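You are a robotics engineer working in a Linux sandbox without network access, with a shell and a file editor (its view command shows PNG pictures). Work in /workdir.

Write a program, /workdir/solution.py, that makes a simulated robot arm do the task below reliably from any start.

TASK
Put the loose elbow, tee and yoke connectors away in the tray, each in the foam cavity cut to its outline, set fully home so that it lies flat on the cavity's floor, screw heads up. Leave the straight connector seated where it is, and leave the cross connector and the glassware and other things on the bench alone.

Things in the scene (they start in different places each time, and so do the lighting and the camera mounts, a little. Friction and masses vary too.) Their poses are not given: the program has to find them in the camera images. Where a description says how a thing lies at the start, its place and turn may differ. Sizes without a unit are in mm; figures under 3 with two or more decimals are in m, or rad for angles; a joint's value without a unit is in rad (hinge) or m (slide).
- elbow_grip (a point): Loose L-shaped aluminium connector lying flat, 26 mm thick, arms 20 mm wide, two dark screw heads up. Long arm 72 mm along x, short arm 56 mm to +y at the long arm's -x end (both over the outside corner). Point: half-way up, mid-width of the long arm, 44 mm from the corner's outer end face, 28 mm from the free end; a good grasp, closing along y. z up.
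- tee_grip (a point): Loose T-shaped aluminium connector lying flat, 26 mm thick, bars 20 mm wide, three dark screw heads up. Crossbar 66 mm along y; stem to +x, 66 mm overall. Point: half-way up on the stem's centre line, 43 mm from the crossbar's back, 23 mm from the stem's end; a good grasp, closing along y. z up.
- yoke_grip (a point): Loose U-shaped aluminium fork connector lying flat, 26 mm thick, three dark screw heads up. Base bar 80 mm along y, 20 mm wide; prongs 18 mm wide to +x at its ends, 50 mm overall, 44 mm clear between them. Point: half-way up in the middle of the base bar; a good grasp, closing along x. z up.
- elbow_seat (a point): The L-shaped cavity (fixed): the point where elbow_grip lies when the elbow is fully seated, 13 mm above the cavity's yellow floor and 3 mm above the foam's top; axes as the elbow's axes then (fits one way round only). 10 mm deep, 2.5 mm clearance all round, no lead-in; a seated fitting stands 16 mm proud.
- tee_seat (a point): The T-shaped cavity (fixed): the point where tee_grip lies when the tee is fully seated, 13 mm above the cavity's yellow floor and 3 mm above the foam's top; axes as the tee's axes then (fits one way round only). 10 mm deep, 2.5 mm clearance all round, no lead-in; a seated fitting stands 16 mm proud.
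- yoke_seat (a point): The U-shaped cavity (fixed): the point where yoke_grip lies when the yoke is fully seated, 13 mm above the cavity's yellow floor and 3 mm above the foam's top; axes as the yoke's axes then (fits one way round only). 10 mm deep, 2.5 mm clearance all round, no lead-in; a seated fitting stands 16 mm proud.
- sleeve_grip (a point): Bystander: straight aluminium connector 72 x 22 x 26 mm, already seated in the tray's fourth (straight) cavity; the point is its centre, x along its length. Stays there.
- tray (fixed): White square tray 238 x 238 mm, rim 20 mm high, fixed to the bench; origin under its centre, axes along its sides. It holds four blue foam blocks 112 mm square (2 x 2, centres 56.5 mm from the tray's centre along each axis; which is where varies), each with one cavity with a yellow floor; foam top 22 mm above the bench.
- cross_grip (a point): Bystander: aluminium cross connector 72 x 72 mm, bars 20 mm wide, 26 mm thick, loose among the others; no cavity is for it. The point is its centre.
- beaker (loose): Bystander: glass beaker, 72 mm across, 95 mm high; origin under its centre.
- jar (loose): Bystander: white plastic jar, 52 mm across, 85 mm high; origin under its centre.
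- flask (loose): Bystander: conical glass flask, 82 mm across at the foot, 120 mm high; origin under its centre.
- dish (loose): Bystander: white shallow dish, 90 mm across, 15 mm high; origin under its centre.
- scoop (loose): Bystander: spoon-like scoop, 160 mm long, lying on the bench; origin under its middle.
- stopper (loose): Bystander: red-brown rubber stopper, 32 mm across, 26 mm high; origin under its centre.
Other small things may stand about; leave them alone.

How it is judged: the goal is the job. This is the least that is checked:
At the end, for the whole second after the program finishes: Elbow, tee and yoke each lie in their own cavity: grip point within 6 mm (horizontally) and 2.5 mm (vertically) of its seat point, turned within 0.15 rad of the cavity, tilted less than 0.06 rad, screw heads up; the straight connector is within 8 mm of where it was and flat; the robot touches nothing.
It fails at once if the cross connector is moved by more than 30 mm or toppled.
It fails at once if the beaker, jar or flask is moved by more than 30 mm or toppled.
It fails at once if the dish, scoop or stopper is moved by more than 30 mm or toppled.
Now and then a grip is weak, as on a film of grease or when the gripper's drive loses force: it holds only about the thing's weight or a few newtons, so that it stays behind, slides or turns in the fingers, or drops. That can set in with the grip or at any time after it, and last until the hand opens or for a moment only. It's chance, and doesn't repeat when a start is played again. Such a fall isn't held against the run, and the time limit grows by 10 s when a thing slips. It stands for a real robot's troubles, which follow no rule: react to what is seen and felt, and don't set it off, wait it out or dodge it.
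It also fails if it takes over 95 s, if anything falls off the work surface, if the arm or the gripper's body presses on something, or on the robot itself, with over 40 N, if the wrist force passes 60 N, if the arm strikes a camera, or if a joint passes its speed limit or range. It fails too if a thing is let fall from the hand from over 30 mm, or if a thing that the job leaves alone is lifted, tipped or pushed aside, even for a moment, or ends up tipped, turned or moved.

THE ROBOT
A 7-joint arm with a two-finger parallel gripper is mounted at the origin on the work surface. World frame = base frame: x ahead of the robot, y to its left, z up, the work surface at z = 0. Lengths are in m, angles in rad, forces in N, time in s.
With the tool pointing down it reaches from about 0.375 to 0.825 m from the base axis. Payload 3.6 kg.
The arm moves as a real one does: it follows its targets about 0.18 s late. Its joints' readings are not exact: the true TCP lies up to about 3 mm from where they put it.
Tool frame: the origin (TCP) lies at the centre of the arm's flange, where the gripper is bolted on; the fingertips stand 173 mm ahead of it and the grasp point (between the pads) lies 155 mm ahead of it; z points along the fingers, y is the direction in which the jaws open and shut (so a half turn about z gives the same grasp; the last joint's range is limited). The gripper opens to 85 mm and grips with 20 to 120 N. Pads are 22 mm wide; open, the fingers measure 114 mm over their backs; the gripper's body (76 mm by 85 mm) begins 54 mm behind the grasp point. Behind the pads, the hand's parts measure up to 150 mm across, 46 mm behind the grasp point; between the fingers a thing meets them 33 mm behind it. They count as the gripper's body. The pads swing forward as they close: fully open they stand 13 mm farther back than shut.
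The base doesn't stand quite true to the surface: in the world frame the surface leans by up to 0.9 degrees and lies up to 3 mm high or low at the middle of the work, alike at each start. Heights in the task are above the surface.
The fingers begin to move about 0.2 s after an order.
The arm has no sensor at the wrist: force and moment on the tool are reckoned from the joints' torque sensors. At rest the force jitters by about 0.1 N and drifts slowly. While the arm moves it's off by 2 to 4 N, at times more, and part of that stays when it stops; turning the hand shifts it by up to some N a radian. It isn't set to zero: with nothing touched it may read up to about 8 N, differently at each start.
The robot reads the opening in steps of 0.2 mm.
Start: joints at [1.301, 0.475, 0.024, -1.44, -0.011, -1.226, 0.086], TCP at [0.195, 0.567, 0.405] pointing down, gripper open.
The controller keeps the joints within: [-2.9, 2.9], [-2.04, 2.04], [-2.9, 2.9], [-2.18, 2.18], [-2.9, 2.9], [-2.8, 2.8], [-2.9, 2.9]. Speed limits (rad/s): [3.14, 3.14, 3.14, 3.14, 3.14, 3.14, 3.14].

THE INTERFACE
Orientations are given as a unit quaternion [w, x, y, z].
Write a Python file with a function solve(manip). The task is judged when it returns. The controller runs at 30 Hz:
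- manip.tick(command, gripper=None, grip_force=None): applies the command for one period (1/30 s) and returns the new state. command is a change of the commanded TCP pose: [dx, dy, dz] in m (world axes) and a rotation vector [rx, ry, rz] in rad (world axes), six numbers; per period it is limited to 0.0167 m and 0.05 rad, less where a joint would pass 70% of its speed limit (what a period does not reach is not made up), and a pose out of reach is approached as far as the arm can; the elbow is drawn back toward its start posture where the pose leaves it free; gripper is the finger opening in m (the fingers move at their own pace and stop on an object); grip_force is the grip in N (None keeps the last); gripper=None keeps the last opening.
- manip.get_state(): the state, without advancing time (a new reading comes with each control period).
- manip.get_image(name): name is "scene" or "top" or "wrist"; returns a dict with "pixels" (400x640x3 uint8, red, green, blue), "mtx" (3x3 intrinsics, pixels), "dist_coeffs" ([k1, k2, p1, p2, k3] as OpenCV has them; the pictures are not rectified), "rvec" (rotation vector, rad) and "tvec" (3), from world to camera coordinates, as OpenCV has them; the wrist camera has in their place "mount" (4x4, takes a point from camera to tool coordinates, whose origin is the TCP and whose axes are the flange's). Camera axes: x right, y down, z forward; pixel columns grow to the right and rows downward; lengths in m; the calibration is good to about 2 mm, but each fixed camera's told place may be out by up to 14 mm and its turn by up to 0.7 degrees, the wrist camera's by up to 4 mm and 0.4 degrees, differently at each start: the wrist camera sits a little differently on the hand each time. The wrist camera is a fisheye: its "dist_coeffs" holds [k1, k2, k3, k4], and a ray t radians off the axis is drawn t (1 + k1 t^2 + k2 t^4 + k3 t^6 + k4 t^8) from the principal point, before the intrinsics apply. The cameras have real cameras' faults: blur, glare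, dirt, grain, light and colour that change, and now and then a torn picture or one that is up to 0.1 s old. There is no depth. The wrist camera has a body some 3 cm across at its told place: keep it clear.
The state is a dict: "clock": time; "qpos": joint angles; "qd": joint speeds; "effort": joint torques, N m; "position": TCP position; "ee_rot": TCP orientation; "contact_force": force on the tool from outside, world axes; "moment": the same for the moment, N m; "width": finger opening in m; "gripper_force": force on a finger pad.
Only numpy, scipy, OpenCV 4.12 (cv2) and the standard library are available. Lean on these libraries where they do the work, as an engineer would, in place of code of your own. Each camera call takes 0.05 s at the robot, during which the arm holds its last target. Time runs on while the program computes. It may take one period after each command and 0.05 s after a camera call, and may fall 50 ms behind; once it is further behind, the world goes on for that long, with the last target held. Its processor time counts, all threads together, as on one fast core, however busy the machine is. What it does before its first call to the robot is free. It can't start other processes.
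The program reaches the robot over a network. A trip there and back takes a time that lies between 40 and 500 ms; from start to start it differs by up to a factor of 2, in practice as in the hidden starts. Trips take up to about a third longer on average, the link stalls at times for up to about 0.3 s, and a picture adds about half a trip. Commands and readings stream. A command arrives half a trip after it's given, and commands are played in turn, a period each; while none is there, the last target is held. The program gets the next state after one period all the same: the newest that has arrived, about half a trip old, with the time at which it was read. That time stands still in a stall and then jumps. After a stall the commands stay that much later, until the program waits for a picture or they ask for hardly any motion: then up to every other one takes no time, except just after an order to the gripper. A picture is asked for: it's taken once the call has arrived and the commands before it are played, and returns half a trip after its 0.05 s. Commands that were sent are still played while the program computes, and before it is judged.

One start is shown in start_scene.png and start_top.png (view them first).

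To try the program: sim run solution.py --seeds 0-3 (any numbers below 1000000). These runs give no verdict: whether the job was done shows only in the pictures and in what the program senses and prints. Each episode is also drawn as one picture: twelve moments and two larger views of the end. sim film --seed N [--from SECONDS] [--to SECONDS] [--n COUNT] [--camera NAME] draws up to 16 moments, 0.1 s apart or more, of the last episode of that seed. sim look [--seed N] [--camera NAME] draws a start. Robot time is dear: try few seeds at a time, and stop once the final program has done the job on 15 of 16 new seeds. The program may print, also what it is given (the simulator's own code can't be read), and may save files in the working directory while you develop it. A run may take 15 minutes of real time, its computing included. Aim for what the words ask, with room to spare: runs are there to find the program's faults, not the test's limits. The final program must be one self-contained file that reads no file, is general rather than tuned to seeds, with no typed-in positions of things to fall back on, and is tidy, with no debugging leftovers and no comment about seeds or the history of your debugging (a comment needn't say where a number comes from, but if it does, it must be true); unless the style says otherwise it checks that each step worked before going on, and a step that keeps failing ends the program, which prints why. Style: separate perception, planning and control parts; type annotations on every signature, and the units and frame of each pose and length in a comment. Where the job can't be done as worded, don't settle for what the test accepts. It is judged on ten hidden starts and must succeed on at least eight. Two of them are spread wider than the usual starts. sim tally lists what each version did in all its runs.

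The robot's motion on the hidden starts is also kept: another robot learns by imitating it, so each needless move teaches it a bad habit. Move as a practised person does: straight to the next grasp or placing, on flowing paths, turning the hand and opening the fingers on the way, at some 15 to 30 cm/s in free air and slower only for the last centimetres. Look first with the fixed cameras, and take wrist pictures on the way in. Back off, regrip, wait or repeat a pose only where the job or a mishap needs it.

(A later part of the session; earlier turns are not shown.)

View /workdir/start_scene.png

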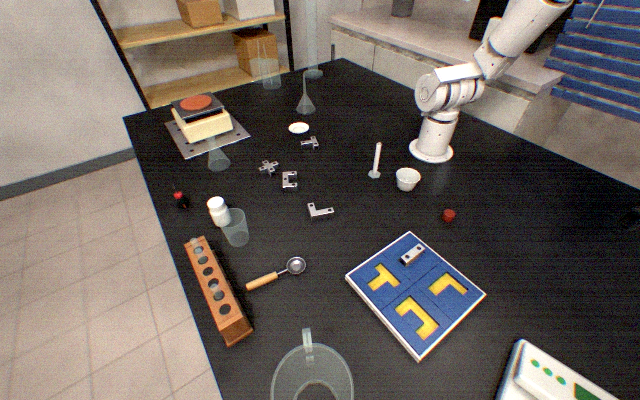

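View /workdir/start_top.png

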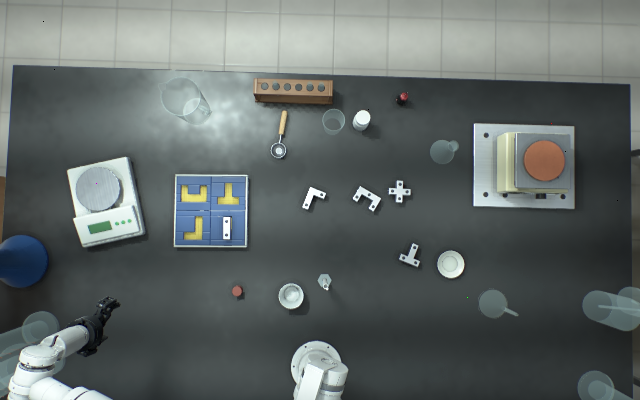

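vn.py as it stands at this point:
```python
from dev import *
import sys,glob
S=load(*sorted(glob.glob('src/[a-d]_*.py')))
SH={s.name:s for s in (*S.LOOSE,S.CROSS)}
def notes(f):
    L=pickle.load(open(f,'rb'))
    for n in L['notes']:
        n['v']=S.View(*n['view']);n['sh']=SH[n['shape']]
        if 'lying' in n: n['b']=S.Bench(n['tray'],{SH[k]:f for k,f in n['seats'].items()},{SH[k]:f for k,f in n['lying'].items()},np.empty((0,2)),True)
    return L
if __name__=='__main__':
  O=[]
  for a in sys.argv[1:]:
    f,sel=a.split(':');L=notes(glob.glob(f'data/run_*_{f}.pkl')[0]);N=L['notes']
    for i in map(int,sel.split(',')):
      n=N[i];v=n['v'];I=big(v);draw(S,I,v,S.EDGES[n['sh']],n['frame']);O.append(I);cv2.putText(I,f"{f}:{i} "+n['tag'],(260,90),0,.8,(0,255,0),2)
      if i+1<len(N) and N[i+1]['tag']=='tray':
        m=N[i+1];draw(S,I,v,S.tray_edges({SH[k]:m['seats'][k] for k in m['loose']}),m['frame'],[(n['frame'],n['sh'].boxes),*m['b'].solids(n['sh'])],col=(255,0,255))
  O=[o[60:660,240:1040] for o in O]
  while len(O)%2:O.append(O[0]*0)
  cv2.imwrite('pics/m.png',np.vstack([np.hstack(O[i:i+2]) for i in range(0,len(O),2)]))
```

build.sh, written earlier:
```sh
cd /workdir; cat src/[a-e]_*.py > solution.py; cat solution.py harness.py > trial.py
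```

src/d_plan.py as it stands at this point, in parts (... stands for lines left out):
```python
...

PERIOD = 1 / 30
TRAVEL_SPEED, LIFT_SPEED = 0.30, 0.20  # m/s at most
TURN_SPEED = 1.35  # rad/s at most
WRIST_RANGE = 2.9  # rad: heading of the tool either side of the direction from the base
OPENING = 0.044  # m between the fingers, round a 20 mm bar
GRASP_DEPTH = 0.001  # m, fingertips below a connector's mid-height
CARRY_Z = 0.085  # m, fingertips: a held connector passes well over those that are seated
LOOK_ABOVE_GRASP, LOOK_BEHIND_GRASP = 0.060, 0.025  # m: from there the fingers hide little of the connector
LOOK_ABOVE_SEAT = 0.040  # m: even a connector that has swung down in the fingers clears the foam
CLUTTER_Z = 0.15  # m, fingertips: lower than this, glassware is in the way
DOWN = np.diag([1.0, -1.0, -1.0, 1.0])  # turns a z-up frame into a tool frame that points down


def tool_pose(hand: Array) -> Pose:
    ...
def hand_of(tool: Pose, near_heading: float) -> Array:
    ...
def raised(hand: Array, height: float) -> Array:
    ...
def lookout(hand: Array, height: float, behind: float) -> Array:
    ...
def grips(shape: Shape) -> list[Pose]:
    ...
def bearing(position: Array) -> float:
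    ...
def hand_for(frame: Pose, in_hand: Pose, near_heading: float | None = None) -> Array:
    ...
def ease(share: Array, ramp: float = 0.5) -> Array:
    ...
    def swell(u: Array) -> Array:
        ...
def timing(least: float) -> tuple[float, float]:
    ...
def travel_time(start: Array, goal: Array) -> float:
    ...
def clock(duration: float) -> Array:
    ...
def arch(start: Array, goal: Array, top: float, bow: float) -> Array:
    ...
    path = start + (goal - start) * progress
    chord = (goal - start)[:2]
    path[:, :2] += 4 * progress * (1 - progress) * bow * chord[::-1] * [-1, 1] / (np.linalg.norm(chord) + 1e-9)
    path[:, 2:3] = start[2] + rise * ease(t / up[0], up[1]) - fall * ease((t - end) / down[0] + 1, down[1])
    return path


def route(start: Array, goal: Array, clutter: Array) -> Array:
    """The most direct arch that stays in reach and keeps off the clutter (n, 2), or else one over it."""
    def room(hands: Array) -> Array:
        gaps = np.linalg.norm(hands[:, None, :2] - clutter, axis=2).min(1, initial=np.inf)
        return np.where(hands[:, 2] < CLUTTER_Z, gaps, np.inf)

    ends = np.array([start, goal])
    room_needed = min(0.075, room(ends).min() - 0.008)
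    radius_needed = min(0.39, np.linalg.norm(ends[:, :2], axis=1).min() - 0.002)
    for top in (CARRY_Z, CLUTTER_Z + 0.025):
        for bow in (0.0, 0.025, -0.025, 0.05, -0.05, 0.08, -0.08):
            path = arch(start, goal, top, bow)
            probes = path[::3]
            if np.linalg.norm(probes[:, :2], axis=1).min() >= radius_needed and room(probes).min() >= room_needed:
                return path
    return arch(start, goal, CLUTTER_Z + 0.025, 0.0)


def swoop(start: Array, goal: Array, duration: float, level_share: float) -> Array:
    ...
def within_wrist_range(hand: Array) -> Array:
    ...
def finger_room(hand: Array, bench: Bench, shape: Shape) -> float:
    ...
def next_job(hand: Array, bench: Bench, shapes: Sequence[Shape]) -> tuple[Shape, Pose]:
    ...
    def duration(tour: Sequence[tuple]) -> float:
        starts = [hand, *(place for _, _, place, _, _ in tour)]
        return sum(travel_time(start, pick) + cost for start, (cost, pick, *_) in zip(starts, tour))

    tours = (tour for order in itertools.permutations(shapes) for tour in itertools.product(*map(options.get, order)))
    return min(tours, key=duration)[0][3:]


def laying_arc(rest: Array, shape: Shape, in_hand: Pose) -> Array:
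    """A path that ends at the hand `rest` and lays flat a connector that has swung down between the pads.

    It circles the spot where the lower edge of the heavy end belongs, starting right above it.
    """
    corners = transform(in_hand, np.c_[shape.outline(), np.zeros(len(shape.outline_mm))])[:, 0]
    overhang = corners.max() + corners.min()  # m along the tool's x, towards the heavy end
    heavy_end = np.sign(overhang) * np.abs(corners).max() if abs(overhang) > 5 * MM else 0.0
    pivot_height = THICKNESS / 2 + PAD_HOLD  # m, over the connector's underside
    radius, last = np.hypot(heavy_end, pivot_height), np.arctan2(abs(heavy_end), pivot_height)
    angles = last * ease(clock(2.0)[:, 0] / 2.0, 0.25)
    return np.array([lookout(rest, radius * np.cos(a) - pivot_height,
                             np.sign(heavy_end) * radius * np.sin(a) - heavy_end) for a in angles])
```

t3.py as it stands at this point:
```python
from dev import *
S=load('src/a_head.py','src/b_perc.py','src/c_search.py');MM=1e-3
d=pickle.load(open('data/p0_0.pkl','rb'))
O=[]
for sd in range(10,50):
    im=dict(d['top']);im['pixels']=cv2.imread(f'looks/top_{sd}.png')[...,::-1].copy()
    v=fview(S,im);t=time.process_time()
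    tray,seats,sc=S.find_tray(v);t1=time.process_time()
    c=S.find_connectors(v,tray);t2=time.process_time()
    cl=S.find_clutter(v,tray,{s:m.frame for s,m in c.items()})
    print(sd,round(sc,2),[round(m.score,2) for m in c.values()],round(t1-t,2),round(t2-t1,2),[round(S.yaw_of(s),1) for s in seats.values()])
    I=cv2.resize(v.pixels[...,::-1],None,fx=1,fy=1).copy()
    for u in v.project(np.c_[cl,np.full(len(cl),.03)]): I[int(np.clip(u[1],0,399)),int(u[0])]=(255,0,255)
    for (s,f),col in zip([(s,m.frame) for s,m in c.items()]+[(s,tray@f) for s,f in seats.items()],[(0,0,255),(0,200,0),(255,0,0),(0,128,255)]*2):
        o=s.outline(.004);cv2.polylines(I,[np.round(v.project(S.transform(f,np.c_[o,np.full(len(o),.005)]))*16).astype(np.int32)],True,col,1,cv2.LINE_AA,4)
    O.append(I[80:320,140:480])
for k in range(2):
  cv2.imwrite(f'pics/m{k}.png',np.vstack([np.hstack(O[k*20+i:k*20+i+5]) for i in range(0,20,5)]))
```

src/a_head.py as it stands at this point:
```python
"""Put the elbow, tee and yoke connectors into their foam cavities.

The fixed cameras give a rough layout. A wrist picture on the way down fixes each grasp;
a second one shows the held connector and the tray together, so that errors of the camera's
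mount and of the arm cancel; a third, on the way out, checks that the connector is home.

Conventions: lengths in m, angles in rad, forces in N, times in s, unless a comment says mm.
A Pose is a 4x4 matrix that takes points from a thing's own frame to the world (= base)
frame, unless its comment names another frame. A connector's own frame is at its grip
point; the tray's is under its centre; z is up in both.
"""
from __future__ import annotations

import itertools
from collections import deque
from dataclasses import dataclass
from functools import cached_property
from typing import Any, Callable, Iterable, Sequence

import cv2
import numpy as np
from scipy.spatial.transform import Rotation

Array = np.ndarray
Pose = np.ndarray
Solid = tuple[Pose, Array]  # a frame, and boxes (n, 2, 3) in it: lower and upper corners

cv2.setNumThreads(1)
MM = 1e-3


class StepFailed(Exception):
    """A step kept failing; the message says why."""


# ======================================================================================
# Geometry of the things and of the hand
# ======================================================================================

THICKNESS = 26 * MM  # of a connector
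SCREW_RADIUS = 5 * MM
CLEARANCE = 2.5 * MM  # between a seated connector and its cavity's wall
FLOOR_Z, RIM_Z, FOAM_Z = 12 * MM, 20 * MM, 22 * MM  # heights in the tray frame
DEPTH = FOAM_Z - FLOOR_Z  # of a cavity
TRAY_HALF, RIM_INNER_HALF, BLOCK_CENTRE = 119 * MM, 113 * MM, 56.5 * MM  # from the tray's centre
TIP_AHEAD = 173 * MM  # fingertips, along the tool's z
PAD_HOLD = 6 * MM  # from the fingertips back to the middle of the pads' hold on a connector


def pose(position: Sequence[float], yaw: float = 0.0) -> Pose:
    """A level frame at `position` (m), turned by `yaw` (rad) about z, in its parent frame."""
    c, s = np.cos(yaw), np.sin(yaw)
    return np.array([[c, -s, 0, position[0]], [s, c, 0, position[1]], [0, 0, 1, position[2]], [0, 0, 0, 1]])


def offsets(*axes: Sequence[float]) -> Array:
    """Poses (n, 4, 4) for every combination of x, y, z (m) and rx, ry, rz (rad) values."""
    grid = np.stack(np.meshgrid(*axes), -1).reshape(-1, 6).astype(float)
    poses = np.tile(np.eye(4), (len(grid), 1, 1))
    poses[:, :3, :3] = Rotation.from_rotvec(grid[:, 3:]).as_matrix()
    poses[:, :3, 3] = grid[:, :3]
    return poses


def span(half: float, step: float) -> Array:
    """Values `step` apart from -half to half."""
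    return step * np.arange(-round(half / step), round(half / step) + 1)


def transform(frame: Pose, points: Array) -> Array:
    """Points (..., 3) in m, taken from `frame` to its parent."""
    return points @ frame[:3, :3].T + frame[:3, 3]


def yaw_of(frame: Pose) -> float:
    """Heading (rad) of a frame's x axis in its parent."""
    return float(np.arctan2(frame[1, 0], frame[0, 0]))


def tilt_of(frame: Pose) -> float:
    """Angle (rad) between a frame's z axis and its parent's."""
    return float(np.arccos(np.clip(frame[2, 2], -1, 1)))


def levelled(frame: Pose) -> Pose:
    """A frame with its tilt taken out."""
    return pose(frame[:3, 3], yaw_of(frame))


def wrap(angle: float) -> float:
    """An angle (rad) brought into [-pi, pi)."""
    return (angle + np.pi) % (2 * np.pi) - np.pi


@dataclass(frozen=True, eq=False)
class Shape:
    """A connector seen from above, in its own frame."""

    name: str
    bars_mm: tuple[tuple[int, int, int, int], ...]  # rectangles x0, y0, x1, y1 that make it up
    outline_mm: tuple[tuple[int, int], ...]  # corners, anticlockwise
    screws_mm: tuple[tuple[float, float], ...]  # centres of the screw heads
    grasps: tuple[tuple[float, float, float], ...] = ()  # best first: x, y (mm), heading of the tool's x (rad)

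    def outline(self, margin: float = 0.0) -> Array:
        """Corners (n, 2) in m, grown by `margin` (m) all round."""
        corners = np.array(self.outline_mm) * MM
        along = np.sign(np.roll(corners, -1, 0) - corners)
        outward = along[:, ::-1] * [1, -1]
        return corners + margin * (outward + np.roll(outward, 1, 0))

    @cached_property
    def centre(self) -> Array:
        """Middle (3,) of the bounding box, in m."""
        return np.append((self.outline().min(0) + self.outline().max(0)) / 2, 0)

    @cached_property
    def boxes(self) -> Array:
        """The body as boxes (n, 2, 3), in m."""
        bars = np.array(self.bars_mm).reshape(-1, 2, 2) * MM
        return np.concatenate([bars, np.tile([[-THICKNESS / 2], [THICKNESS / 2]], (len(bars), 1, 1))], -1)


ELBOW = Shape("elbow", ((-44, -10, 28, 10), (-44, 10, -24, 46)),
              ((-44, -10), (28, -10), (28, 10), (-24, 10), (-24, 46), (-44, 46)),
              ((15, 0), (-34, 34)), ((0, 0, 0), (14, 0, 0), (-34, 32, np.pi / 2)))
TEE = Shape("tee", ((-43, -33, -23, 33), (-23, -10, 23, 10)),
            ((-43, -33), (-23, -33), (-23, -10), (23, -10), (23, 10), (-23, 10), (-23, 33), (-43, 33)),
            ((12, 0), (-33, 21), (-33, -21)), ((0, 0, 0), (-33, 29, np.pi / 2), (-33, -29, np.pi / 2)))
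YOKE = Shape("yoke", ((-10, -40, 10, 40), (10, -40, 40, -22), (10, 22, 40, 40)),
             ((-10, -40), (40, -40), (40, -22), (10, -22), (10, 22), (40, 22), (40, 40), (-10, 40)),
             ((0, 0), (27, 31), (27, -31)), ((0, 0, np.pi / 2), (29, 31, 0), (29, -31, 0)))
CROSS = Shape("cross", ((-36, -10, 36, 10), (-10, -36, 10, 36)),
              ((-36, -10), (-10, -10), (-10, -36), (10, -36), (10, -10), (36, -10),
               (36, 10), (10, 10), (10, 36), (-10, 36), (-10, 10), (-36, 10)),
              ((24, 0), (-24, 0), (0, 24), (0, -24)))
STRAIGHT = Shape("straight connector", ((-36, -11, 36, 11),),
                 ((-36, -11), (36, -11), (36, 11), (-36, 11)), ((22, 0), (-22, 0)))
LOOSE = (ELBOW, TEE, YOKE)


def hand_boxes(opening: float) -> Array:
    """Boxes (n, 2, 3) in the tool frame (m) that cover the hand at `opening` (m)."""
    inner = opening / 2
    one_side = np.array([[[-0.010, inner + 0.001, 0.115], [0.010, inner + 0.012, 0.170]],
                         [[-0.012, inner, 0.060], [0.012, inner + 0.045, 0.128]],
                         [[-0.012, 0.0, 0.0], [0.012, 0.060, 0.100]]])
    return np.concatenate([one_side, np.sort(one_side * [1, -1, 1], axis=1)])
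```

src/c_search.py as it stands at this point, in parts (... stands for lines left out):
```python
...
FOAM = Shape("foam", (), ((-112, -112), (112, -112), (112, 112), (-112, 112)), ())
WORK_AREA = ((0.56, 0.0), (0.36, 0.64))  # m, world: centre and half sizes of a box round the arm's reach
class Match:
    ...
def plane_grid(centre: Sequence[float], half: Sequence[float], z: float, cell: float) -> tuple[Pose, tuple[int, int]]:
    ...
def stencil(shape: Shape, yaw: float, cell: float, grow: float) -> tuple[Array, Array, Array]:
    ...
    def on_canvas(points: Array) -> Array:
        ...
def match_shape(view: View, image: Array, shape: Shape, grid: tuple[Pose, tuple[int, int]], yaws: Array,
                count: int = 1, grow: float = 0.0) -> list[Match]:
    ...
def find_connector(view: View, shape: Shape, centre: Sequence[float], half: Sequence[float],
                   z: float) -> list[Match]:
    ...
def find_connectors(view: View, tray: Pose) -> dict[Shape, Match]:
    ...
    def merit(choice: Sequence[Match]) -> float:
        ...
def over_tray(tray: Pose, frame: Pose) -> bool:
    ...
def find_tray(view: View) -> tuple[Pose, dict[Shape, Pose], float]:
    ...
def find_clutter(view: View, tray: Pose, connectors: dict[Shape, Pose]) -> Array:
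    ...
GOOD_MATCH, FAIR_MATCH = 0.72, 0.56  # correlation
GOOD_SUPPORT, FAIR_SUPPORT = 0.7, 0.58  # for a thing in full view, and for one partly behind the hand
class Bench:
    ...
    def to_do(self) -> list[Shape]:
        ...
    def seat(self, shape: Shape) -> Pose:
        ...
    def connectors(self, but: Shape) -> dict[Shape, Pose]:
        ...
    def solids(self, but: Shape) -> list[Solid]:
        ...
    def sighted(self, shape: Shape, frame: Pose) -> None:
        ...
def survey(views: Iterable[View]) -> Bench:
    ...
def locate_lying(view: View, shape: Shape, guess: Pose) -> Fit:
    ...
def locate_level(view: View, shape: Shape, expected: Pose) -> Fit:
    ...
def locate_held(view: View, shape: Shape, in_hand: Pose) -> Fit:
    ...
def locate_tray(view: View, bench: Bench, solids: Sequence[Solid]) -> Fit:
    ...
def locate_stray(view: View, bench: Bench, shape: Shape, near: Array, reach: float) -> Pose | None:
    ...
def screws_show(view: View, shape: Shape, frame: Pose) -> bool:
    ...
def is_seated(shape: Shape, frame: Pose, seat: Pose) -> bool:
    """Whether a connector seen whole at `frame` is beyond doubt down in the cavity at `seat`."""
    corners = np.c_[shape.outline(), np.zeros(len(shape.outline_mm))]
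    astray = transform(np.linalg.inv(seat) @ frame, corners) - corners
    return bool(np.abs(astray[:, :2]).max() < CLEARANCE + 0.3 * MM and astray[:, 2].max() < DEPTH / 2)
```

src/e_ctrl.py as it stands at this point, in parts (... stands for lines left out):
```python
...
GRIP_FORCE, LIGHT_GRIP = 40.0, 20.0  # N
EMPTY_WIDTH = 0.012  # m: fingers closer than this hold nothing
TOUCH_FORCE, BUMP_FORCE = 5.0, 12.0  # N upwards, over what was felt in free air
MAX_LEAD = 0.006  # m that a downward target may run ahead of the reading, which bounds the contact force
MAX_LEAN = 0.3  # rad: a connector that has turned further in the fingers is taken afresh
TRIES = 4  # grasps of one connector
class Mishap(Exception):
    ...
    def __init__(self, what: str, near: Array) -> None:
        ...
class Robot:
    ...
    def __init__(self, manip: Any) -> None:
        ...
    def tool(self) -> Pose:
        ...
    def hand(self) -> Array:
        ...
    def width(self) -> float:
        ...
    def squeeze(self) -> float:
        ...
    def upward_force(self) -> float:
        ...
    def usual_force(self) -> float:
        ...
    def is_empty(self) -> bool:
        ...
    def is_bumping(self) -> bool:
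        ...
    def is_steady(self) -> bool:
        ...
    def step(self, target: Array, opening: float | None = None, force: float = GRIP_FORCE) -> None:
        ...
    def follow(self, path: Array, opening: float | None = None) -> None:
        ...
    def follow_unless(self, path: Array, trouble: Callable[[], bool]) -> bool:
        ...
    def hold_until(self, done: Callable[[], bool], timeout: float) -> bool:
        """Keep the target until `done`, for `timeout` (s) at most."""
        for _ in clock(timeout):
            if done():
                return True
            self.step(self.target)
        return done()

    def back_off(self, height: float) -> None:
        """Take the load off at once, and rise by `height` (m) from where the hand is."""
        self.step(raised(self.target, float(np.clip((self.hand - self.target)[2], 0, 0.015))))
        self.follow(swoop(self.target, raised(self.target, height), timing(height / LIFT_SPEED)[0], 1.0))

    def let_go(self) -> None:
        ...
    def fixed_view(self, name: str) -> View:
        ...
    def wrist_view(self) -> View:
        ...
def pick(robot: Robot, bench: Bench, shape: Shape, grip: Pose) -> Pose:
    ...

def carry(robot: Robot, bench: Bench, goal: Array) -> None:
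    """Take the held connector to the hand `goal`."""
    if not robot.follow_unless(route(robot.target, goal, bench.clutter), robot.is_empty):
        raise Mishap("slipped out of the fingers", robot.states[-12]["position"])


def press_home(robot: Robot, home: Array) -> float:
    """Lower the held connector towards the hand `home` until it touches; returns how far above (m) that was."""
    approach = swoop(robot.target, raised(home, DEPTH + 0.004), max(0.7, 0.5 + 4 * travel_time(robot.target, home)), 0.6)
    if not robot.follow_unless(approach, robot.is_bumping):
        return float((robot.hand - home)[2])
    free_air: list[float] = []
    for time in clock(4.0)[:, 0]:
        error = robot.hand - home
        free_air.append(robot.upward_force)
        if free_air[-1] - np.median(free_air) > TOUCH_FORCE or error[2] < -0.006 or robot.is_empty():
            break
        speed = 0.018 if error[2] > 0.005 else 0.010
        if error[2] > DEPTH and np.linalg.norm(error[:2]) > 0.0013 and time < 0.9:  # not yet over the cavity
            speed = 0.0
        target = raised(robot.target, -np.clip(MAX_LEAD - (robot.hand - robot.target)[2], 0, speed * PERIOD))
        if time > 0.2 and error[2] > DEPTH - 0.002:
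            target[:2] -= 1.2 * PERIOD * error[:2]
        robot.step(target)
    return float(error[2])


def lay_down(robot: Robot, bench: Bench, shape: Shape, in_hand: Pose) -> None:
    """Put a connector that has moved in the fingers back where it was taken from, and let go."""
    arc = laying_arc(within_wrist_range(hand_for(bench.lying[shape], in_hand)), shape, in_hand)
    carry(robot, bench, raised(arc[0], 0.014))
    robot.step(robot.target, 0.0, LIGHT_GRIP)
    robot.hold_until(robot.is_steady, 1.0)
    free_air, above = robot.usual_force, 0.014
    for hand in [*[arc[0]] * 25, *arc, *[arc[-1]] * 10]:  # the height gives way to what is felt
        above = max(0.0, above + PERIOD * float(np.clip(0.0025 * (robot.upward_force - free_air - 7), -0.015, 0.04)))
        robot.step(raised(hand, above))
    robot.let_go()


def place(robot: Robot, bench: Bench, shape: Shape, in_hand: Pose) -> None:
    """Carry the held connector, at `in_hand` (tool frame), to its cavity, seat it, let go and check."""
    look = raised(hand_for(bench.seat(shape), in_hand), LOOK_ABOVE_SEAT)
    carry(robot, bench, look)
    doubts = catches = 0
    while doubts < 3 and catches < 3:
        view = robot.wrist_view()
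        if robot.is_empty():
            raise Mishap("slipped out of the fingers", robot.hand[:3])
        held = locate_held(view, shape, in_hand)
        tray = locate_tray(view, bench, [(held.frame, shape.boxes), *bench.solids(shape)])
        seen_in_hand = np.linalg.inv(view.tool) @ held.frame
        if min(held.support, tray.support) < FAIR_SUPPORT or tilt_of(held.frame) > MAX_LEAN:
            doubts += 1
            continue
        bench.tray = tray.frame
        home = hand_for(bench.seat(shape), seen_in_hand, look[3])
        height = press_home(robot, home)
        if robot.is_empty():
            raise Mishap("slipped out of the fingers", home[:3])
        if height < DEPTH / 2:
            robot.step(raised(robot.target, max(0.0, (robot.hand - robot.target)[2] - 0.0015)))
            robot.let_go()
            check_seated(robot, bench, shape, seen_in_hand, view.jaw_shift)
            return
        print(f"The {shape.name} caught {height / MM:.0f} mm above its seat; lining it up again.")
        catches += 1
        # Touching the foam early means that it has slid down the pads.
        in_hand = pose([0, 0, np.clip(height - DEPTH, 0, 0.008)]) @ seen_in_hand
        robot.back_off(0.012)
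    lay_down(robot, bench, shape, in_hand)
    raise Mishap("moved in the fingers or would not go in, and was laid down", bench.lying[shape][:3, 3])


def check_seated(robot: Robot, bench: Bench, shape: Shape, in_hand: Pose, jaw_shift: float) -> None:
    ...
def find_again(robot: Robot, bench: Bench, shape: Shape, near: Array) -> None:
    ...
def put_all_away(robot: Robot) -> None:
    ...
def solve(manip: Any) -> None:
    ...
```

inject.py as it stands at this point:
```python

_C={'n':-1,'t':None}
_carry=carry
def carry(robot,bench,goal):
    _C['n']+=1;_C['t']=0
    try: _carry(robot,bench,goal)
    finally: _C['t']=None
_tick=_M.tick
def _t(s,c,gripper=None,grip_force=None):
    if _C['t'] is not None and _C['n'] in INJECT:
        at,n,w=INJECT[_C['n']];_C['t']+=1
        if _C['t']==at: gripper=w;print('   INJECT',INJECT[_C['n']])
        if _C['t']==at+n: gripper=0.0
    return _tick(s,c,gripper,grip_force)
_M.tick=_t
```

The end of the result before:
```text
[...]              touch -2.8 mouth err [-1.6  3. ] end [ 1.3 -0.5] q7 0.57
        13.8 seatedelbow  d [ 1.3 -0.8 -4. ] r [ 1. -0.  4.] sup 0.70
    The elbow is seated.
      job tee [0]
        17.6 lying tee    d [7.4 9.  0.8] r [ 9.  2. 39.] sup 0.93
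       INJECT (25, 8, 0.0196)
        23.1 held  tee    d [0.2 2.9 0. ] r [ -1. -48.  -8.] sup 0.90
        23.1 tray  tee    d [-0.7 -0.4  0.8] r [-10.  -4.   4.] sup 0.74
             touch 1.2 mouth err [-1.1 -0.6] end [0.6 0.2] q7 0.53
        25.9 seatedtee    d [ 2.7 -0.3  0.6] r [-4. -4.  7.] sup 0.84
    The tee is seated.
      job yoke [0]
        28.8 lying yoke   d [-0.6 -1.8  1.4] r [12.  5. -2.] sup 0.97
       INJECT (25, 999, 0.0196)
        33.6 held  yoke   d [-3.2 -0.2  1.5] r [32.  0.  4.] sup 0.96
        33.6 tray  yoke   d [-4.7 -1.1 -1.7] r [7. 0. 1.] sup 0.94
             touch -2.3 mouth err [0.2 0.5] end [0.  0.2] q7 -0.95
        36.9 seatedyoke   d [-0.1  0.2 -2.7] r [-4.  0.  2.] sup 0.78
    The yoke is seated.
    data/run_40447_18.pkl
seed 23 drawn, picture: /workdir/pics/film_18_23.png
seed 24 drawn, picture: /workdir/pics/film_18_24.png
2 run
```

```bash
cd /workdir; python3 vn.py 18:0,1,3,4,5,7; (cat trial.py inject.py; echo "INJECT={0:(25,6,.0199),1:(25,999,.0199),2:(25,4,.0200),3:(25,999,.0198),4:(25,2,.0201)}") > fault.py; sim run fault.py --seeds 25,26
```

View /workdir/pics/m.png

```text
seed 25: ran (40.14 s, 1.77 s of it while the program computed)
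  peaks (forces smoothed over 0.04 s; joint_speed as a share of its limit): {'wrist_N': 22.63, 'joint_speed': 0.39}
  printed:
      job elbow [0]
         5.3 lying elbow  d [-18.2   4.8   0.4] r [ -9.  11. -46.] sup 0.93
       INJECT (25, 6, 0.0199)
         8.0 GRIP DIP
        10.8 held  elbow  d [ 0.6  2.9 -0.1] r [ 0. 20.  1.] sup 0.89
        10.8 tray  elbow  d [-8.6  7.3  7.3] r [13. -2.  3.] sup 0.96
             touch -1.6 mouth err [-0.   0.7] end [ 0.7 -0.1] q7 0.22
        14.0 seatedelbow  d [ 1.3 -0.6 -2.2] r [ 0. -2. 14.] sup 0.93
    The elbow is seated.
      job yoke [1]
        17.8 lying yoke   d [-2.5 -1.6 -1.3] r [6. 3. 8.] sup 1.00
       INJECT (25, 999, 0.0199)
        22.8 held  yoke   d [ 2.5 -0.6 -0.1] r [36.  3. 14.] sup 0.95
        22.8 tray  yoke   d [6.7 0.6 0.9] r [-3.  6. -4.] sup 0.88
             touch -4.5 mouth err [-0.8  0. ] end [-0.4 -0.1] q7 1.76
        26.4 seatedyoke   d [-0.3  0.  -4.6] r [11.  3. -2.] sup 0.90
    The yoke is seated.
      job tee [0]
        28.9 lying tee    d [ 0.6 -5.1  1.5] r [13.  1. -6.] sup 1.00
       INJECT (25, 4, 0.02)
        31.5 GRIP DIP
        32.6 GRIP DIP
    The tee slipped out of the fingers; looking for it.
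        34.4 stray tee    d [0. 0. 0.] r [0. 0. 0.] sup 0.00
        36.6 stray tee    d [0. 0. 0.] r [0. 0. 0.] sup 0.00
        38.5 stray tee    d [0. 0. 0.] r [0. 0. 0.] sup 0.00
    Giving up: the tee is nowhere to be seen lying screw heads up.
    data/run_24706_20.pkl
seed 26: ran (40.48 s, 0.92 s of it while the program computed)
  peaks (forces smoothed over 0.04 s; joint_speed as a share of its limit): {'wrist_N': 17.75, 'joint_speed': 0.34}
  printed:
      job tee [0]
         4.8 lying tee    d [-7.7 21.1  2.7] r [ 2. 12. 24.] sup 1.00
       INJECT (25, 6, 0.0199)
         7.5 GRIP DIP
         9.8 held  tee    d [ 0.7  0.6 -0.4] r [ -1.  36. -17.] sup 1.00
         9.8 tray  tee    d [-15.7   1.5   5.1] r [ 12. -13.   8.] sup 0.94
             touch -0.1 mouth err [0.1 0. ] end [0.5 0.2] q7 0.30
        13.1 seatedtee    d [ 1.4  0.  -0.3] r [ 2.  9. -2.] sup 0.91
    The tee is seated.
      job elbow [0]
        17.4 lying elbow  d [-1.1  4.4 -0.4] r [-9. 18. 20.] sup 1.00
       INJECT (25, 999, 0.0199)
        23.1 held  elbow  d [ 0.1  1.1 -0.4] r [  0.   8. -25.] sup 1.00
        23.1 tray  elbow  d [ 0.8 -0.9  1.7] r [-4.  5.  6.] sup 0.98
             touch -3.0 mouth err [0.2 0.1] end [ 0.2 -0.2] q7 0.26
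        27.0 seatedelbow  d [-0.8 -0.7 -3.4] r [-1. -5.  8.] sup 0.95
    The elbow is seated.
      job yoke [0]
        29.5 lying yoke   d [ -3.7 -10.5   1.2] r [ 7. 14. 16.] sup 0.99
       INJECT (25, 4, 0.02)
        32.2 GRIP DIP
        33.9 held  yoke   d [-1.  0.  1.] r [ 9.  3. -1.] sup 0.98
        33.9 tray  yoke   d [ 2.3 -5.8 -2.8] r [ 3.  1. -4.] sup 0.96
             touch 0.7 mouth err [0.6 0.2] end [0.5 0.2] q7 -1.10
        37.8 seatedyoke   d [ 1.4 -0.   0.3] r [-2. -1.  1.] sup 0.94
    The yoke is seated.
    data/run_27641_19.pkl
seed 25 drawn, picture: /workdir/pics/film_20_25.png
seed 26 drawn, picture: /workdir/pics/film_20_26.png
2 run
```

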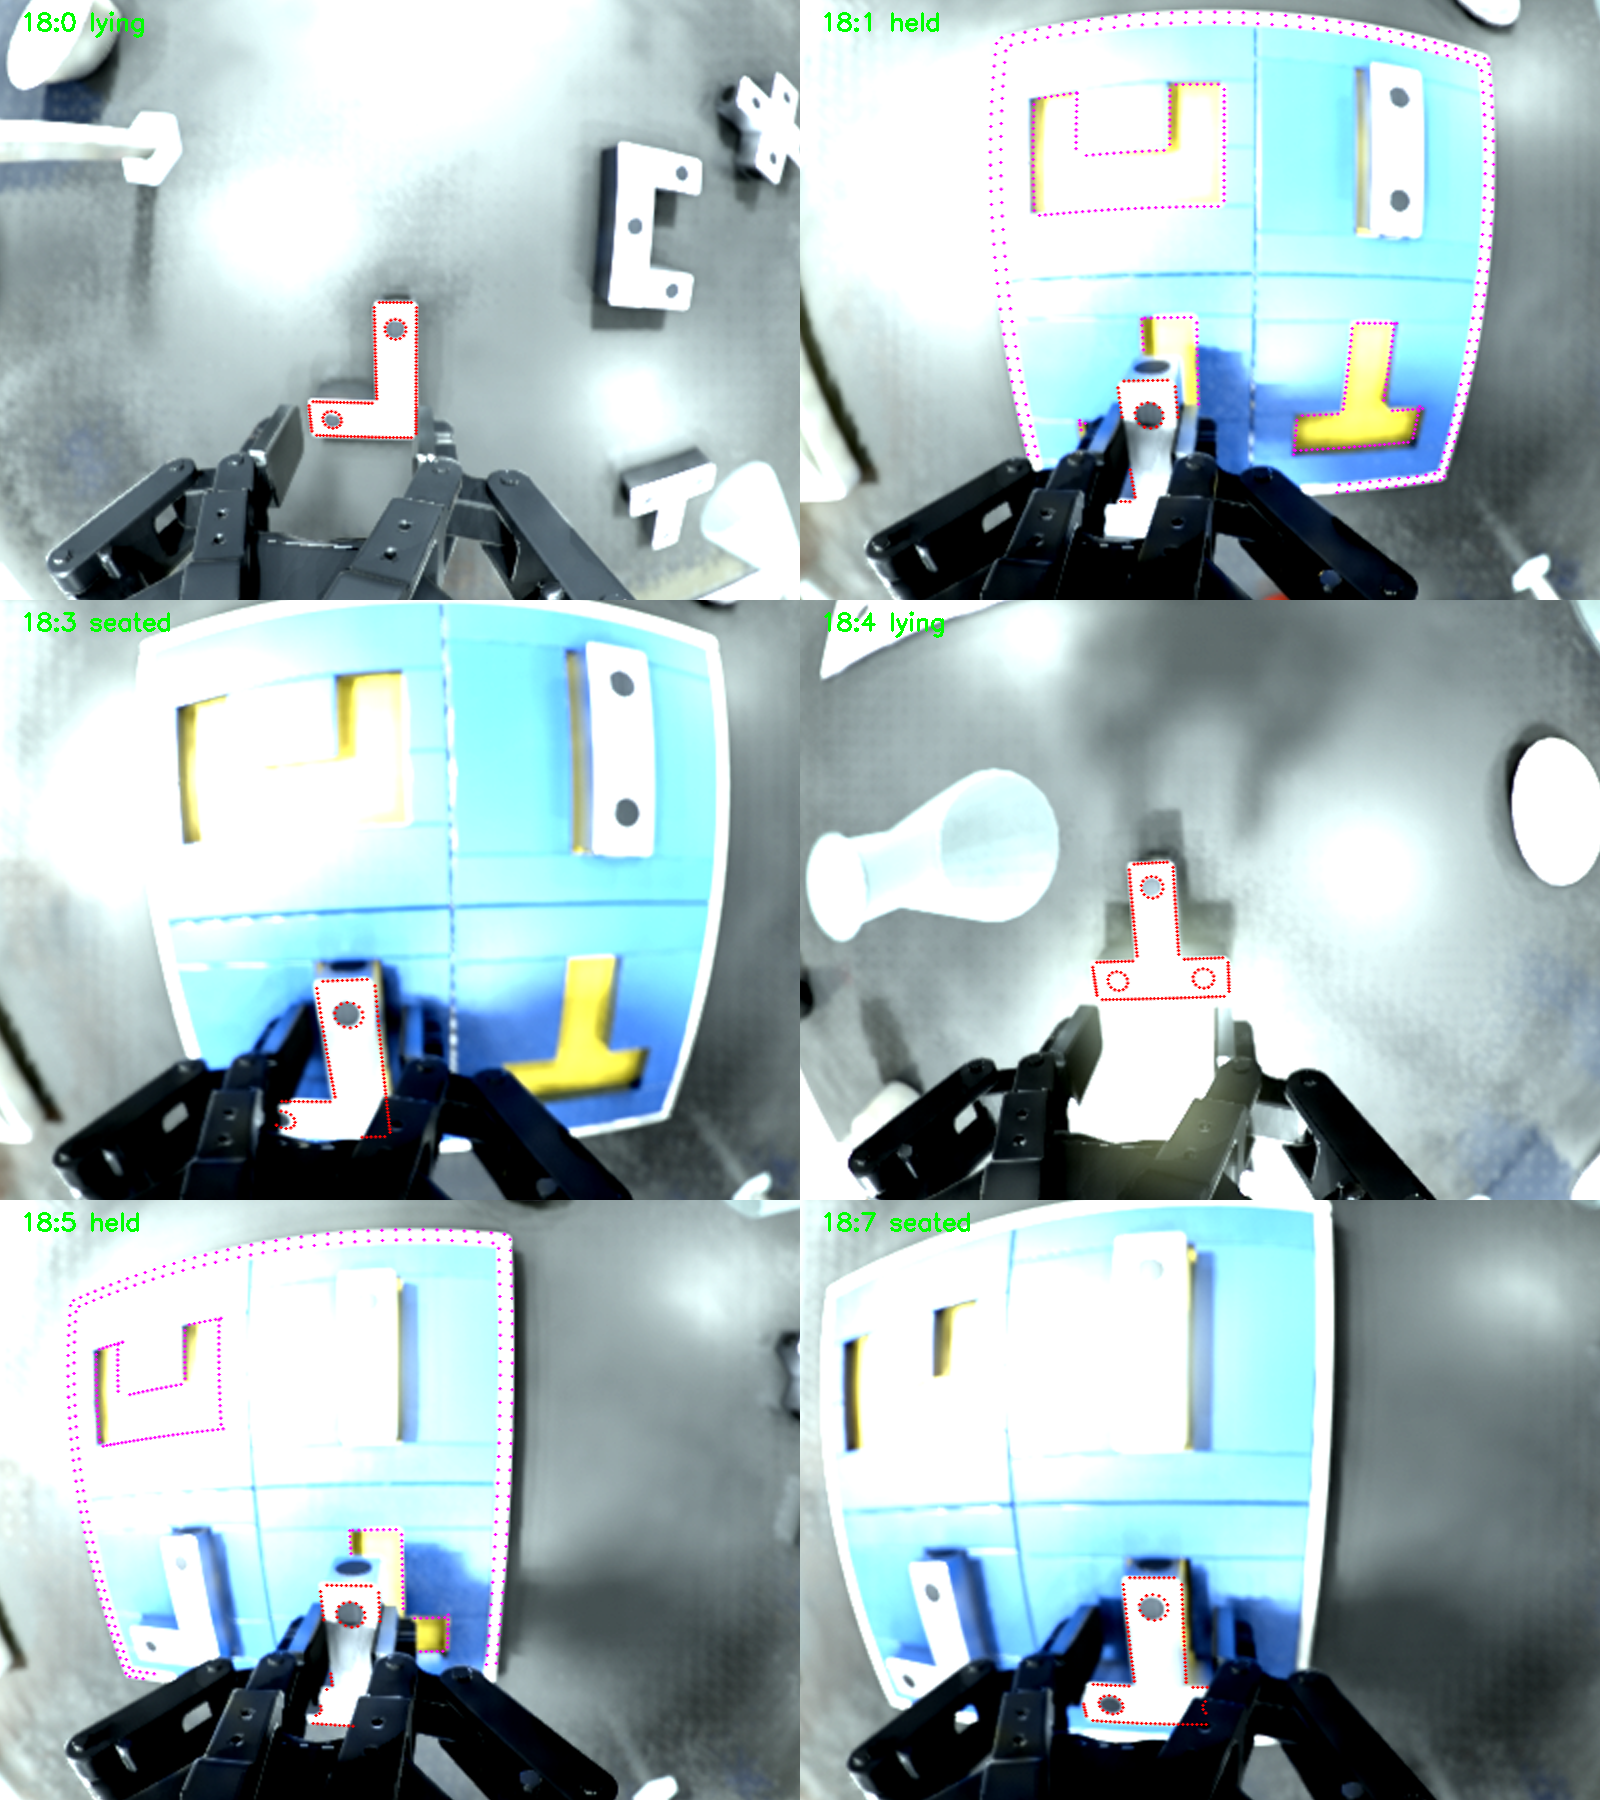

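```bash
cd /workdir; python3 - <<'E'
from vn import *
L=notes(glob.glob('data/run_*_20.pkl')[0])
cv2.imwrite('pics/m.png',np.hstack([big(n['v'])[:700,240:1040] for n in L['notes'][-3:-1]]))
for t in L['ticks']:
    s=t[2]
    if 31.2<s['clock']<33: print(round(s['clock'],2),t[1],round(s['width'],4),round(s['gripper_force']),round(s['position'][2]*1000-173),end=' | ')
E
sim film --seed 25 --from 31.2 --to 33.2 --n 12 --camera wrist
```

View /workdir/pics/m.png

```text
31.23 None 0.0189 41 61 | 31.27 None 0.0189 41 65 | 31.3 None 0.0189 41 69 | 31.33 0.0 0.0189 41 72 | 31.37 None 0.0189 41 75 | 31.39 None 0.0189 41 77 | 31.43 None 0.0189 41 80 | 31.47 None 0.0189 41 82 | 31.5 None 0.0198 7 83 | 31.53 None 0.0199 1 84 | 31.57 None 0.0199 0 85 | 31.6 None 0.0199 0 85 | 31.63 None 0.0178 21 86 | 31.67 None 0.0153 39 86 | 31.68 None 0.0151 39 86 | 31.68 None 0.0151 39 86 | 31.77 None 0.0144 40 88 | 31.8 None 0.0144 43 89 | 31.83 None 0.0144 44 89 | 31.87 None 0.0144 44 90 | 31.9 None 0.0144 44 90 | 31.93 None 0.0144 43 90 | 31.97 None 0.0144 43 90 | 32.0 None 0.0144 43 90 | 32.03 None 0.0144 43 90 | 32.06 None 0.0144 43 90 | 32.1 None 0.0144 43 90 | 32.13 None 0.0144 43 90 | 32.17 None 0.0144 43 90 | 32.2 None 0.0144 43 90 | 32.23 None 0.0144 44 90 | 32.27 None 0.0144 43 90 | 32.3 None 0.0144 44 90 | 32.33 None 0.0144 43 91 | 32.37 None 0.0144 43 91 | 32.4 None 0.0144 42 92 | 32.43 None 0.0144 40 92 | 32.46 None 0.0144 40 92 | 32.5 None 0.0144 39 93 | 32.53 None 0.0139 39 93 | 32.57 None 0.0085 0 92 | 32.6 None 0.003 0 91 | 32.62 None 0.0005 0 91 | 32.66 None 0.0 0 91 | 32.7 None 0.0 0 91 | 32.73 None 0.0 0 91 | 32.77 None 0.0 0 91 | 32.8 None 0.0 0 91 | 32.83 0.044 0.0 0 91 | 32.87 None 0.0 0 91 | 32.9 None 0.0 0 91 | 32.93 None 0.0 0 91 | 32.97 None 0.0 0 91 | picture: /workdir/pics/part_1_25.png
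```

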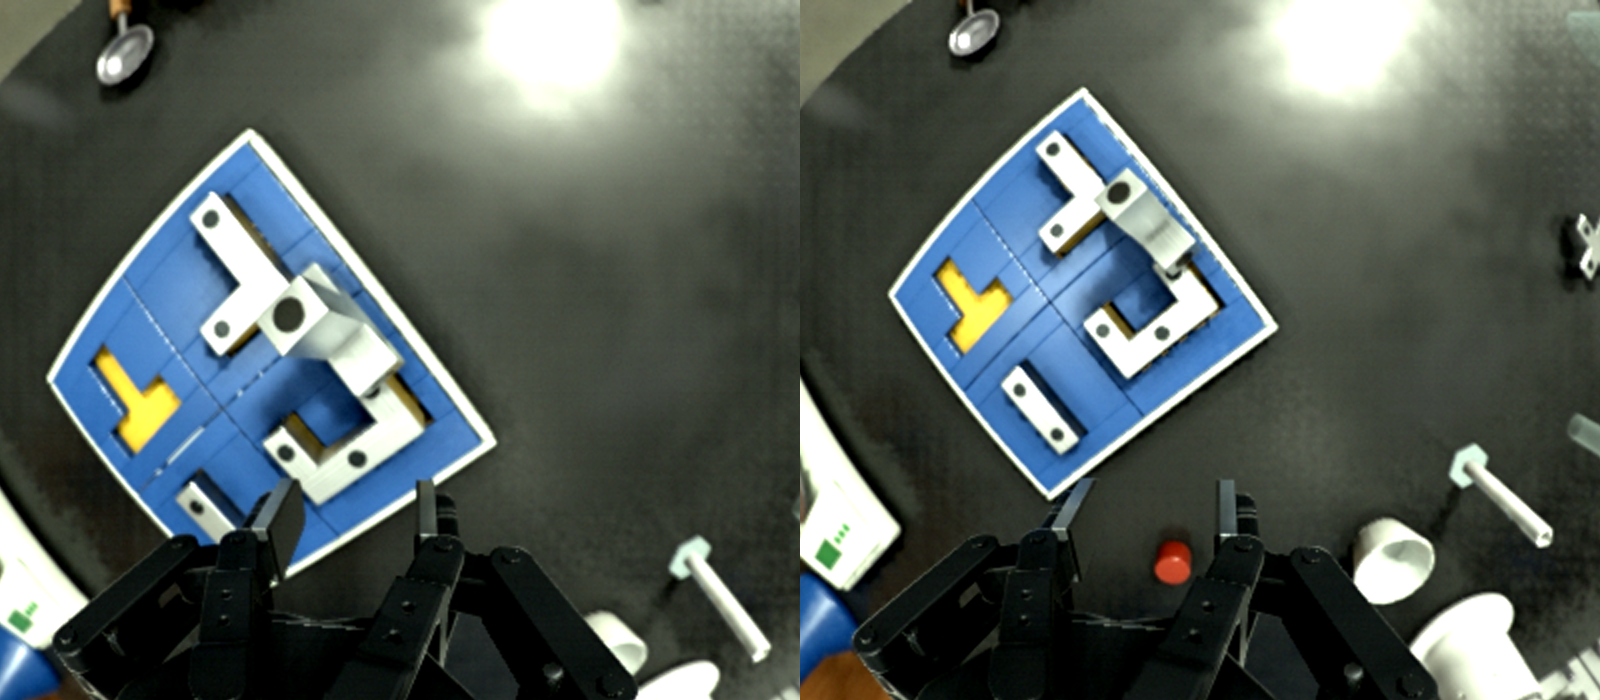

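```bash
cd /workdir; python3 - <<'E'
s=open('src/d_plan.py').read()
s=s.replace("CARRY_Z = 0.085","CARRY_Z = 0.088")
s=s.replace('''def route(start: Array, goal: Array, clutter: Array) -> Array:
    """The most direct arch that stays in reach and keeps off the clutter (n, 2), or else one over it."""''','''def route(start: Array, goal: Array, clutter: Array, height: float = CARRY_Z) -> Array:
    """The most direct arch of `height` (m) that stays in reach and keeps off the clutter, or else one over it."""''')
s=s.replace("for top in (CARRY_Z, CLUTTER_Z","for top in (height, CLUTTER_Z")
a=s.index("def laying_arc")
s=s[:a]+'''def laying_arc(rest: Array, in_hand: Pose, shape: Shape, slide: float) -> Array:
    """A path that lays flat a connector that has swung down between the pads and slid by `slide` (m).

    It circles the spot where the heavy end's lower edge belongs when the hand is at `rest` and holds the
    connector at `in_hand` (tool frame), and it starts right above that spot.
    """
    along = transform(in_hand, shape.corners)[:, 0]  # m along the tool's x
    overhang = along.max() + along.min()
    side = np.sign(overhang) if abs(overhang) > 5 * MM else 0.0
    heavy_end, pivot_height = np.abs(along).max() * abs(side), THICKNESS / 2 + PAD_HOLD
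    radius = np.hypot(heavy_end, pivot_height) + slide
    angles = abs(side) * np.arccos(min(1.0, pivot_height / radius)) * ease(clock(2.2)[:, 0] / 2.2, 0.3)
    return np.array([lookout(rest, radius * np.cos(a) - pivot_height, side * (radius * np.sin(a) - heavy_end))
                     for a in angles])


'''
open('src/d_plan.py','w').write(s)
s=open('src/a_head.py').read()
s=s.replace('''    @cached_property
    def centre(self) -> Array:
        """Middle (3,) of the bounding box, in m."""
        return np.append((self.outline().min(0) + self.outline().max(0)) / 2, 0)
''','''    @cached_property
    def corners(self) -> Array:
        """The outline's corners (n, 3) at mid-height, in m."""
        return np.pad(self.outline(), ((0, 0), (0, 1)))

    @cached_property
    def centre(self) -> Array:
        """Middle (3,) of the bounding box, in m."""
        return (self.corners.min(0) + self.corners.max(0)) / 2
''')
open('src/a_head.py','w').write(s)
s=open('src/c_search.py').read()
s=s.replace("""    corners = np.c_[shape.outline(), np.zeros(len(shape.outline_mm))]
    astray = transform(np.linalg.inv(seat) @ frame, corners) - corners""","""    astray = transform(np.linalg.inv(seat) @ frame, shape.corners) - shape.corners""")
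open('src/c_search.py','w').write(s)

s=open('src/e_ctrl.py').read()
s=s.replace('''    def back_off(''','''    def lowered(self, speed: float) -> Array:
        """The next target for sinking at `speed` (m/s), held back so that it never leads the reading by much."""
        return raised(self.target, -np.clip(MAX_LEAD - (self.hand - self.target)[2], 0, speed * PERIOD))

    def back_off(''')
s=s.replace("raised(robot.target, -np.clip(MAX_LEAD - (robot.hand - robot.target)[2], 0, speed * PERIOD))","robot.lowered(speed)")
a=s.index("def carry(");b=s.index("def press_home")
s=s[:a]+'''def check_holding(robot: Robot) -> None:
    """Raise a Mishap if the fingers have closed on nothing."""
    if robot.is_empty():
        last_held = [state for state in robot.states if state["width"] > EMPTY_WIDTH] or robot.states
        raise Mishap("slipped out of the fingers", last_held[-1]["position"])


def carry(robot: Robot, bench: Bench, goal: Array) -> bool:
    """Take the held connector to the hand `goal`; stops and returns False if it slides off the pads' flats."""
    width = robot.width
    arrived = robot.follow_unless(route(robot.target, goal, bench.clutter), lambda: robot.width < width - 0.002)
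    check_holding(robot)
    return arrived


'''+s[b:]
a=s.index("def lay_down");b=s.index("def place")
s=s[:a]+'''def lay_down(robot: Robot, bench: Bench, shape: Shape, in_hand: Pose) -> None:
    """Put a connector that has moved from `in_hand` (tool frame) back where it was taken from, and let go."""
    rest = within_wrist_range(hand_for(bench.lying[shape], in_hand))
    start = laying_arc(rest, in_hand, shape, 0.0)[0]
    robot.follow_unless(route(robot.target, raised(start, 0.03), bench.clutter, CARRY_Z + 0.03), robot.is_empty)
    robot.hold_until(robot.is_steady, 1.0)
    check_holding(robot)
    free_air = robot.usual_force
    for _ in clock(4.0):
        if robot.upward_force - free_air > TOUCH_FORCE + 2 or robot.target[2] < start[2]:
            break
        robot.step(robot.lowered(0.018))
    slide = max(0.0, robot.target[2] - start[2])
    robot.step(robot.target, 0.0, LIGHT_GRIP)
    give = 0.0  # m above the arc, by what is felt
    for hand in laying_arc(rest, in_hand, shape, slide):
        give = max(0.0, give + PERIOD * np.clip(0.002 * (robot.upward_force - free_air - BUMP_FORCE), -0.015, 0.04))
        robot.step(raised(hand, give))
    robot.hold_until(robot.is_steady, 0.5)
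    robot.let_go()


'''+s[b:]
s=s.replace("""    carry(robot, bench, look)
    doubts = catches = 0
    while doubts < 3 and catches < 3:
        view = robot.wrist_view()
        if robot.is_empty():
            raise Mishap("slipped out of the fingers", robot.hand[:3])
        held = locate_held(view, shape, in_hand)
""","""    arrived = carry(robot, bench, look)
    expected, doubts, catches = in_hand, 0, 0
    while arrived and doubts < 3 and catches < 3:
        view = robot.wrist_view()
        check_holding(robot)
        held = locate_held(view, shape, expected)
""")
s=s.replace("""        if robot.is_empty():
            raise Mishap("slipped out of the fingers", home[:3])
""","        check_holding(robot)\n")
s=s.replace("        in_hand = pose([0, 0, np.clip(height","        expected = pose([0, 0, np.clip(height")
open('src/e_ctrl.py','w').write(s)
s=open('inject.py').read().replace("try: _carry(","try: return _carry(");open('inject.py','w').write(s)
E
sh build.sh; (cat trial.py inject.py; echo "INJECT={0:(25,3,.0200),2:(25,4,.0200),4:(25,3,.02)}") > fault.py; sim run fault.py --seeds 25,27
```

```text
seed 25: ran (60.4 s, 1.31 s of it while the program computed)
  peaks (forces smoothed over 0.04 s; joint_speed as a share of its limit): {'wrist_N': 25.45, 'joint_speed': 0.34}
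  printed:
      job elbow [0]
         5.3 lying elbow  d [-18.2   4.8   0.3] r [ -8.  11. -46.] sup 0.95
       INJECT (25, 3, 0.02)
         7.9 GRIP DIP
        10.8 held  elbow  d [ 0.5  2.9 -0.5] r [  -1. -102.   12.] sup 0.81
        10.8 tray  elbow  d [-8.6  7.3  7.2] r [15. -3.  3.] sup 0.96
             touch 0.3 mouth err [0.1 0.1] end [0.1 0.7] q7 0.22
        13.8 seatedelbow  d [ 2.2  0.1 -0.6] r [ 0. -0. -8.] sup 0.85
    The elbow is seated.
      job yoke [1]
        17.4 lying yoke   d [-2.1 -1.7 -0.7] r [-0. -1.  7.] sup 1.00
        22.6 held  yoke   d [2.4 0.5 1.6] r [131.  -3.  22.] sup 0.95
        22.6 tray  yoke   d [ 6.   0.2 -0.3] r [-5. -8. -4.] sup 0.86
             touch 11.8 mouth err [-0.7  0.1] end [-0.7  0.1] q7 1.93
    The yoke caught 12 mm above its seat; lining it up again.
        25.2 held  yoke   d [ 0.2 -1.1 -0.5] r [-88.   3.  -6.] sup 0.93
        25.2 tray  yoke   d [ 0.2 -0.1 -1.3] r [-3. -7. -0.] sup 0.88
             touch -0.3 mouth err [ 0.2 -0.4] end [1.1 0.6] q7 1.75
        29.5 seatedyoke   d [ 1.3  0.1 -0.8] r [12.  9. -9.] sup 0.95
    The yoke is seated.
      job tee [0]
        32.0 lying tee    d [ 0.9 -4.5  1.7] r [10.  4. -5.] sup 1.00
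       INJECT (25, 4, 0.02)
        34.7 GRIP DIP
        37.5 held  tee    d [-2.5  3.   0.4] r [ -1. -71. -13.] sup 0.42
        37.5 tray  tee    d [-5.3  0.8 -1.4] r [0. 2. 5.] sup 0.93
        37.8 held  tee    d [-2.3  2.9  0.4] r [ -0. -86. -14.] sup 0.49
        37.8 tray  tee    d [-5.2  0.7 -1.7] r [2. 1. 5.] sup 0.93
        38.0 held  tee    d [-2.3  2.8  0.4] r [ -0. -88. -11.] sup 0.49
        38.0 tray  tee    d [-5.2  0.9 -1.6] r [-1.  1.  5.] sup 0.94
    The tee moved in the fingers or would not go in, and was laid down; looking for it.
        48.1 stray tee    d [ 8.7  4.  -0.3] r [    7.    -8. -2496.] sup 1.00
      job tee [0]
        49.6 lying tee    d [0.5 0.1 0.9] r [ 3. -2. -4.] sup 1.00
        54.9 held  tee    d [-0.3  2.4 -0.2] r [-1. 21.  5.] sup 0.95
        54.9 tray  tee    d [-5.6  1.1 -1.8] r [-2.  5.  5.] sup 0.95
             touch 2.0 mouth err [0.3 0.2] end [0.3 0.7] q7 0.43
        57.8 seatedtee    d [1.4 0.4 1.6] r [3. 3. 5.] sup 0.86
    The tee is seated.
    data/run_24706_22.pkl
seed 27: ran (43.03 s, 1.13 s of it while the program computed)
  peaks (forces smoothed over 0.04 s; joint_speed as a share of its limit): {'wrist_N': 20.62, 'joint_speed': 0.31}
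  printed:
      job tee [0]
         5.4 lying tee    d [ -9.1 -15.   -2. ] r [ 11.   2. -29.] sup 1.00
       INJECT (25, 3, 0.02)
         8.0 GRIP DIP
         9.9 held  tee    d [ 0.6 -2.7 -0.5] r [ -1.  40. -26.] sup 0.85
         9.9 tray  tee    d [ 2.7 -4.5  4.7] r [12. -3.  2.] sup 0.88
             touch -0.2 mouth err [-1.  -0.2] end [-0.2 -0.1] q7 0.45
        12.8 seatedtee    d [ 0.3 -0.  -0.1] r [ 1.  7. -2.] sup 0.77
    The tee is seated.
      job yoke [0]
        15.1 lying yoke   d [3.  1.1 2.9] r [ 0.  5. 12.] sup 1.00
        20.1 held  yoke   d [2.5 0.3 1.5] r [ 1. -1.  0.] sup 0.93
        20.1 tray  yoke   d [3.9 1.2 0.6] r [ -3. -17.   1.] sup 0.93
             touch -0.8 mouth err [0.1 0.2] end [0.4 0. ] q7 -0.89
        23.3 seatedyoke   d [ 1.1  0.2 -1.6] r [9. 2. 8.] sup 0.95
    The yoke is seated.
      job elbow [1]
        26.2 lying elbow  d [-2.4  3.4  0. ] r [ 6.  8. 45.] sup 0.96
        28.0 GRIP DIP
       INJECT (25, 4, 0.02)
    The elbow slipped out of the fingers; looking for it.
        29.9 stray elbow  d [  -3.4   -2.  -197.6] r [  -8.    4. 2864.] sup 1.00
      job elbow [1]
        31.5 lying elbow  d [0.2 0.2 0.5] r [ 1. -2. -0.] sup 0.96
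        37.1 held  elbow  d [0.7 2.4 0.7] r [ -5. -37.  18.] sup 0.96
        37.1 tray  elbow  d [-2.5  3.8 -1.1] r [10. 13. -3.] sup 0.96
             touch 1.2 mouth err [0.3 0.4] end [0.3 0.1] q7 -2.38
        40.4 seatedelbow  d [-0.2  0.1  0. ] r [-4. -4.  1.] sup 0.85
    The elbow is seated.
    data/run_12272_21.pkl
seed 25 drawn, picture: /workdir/pics/film_22_25.png
seed 27 drawn, picture: /workdir/pics/film_22_27.png
2 run
```

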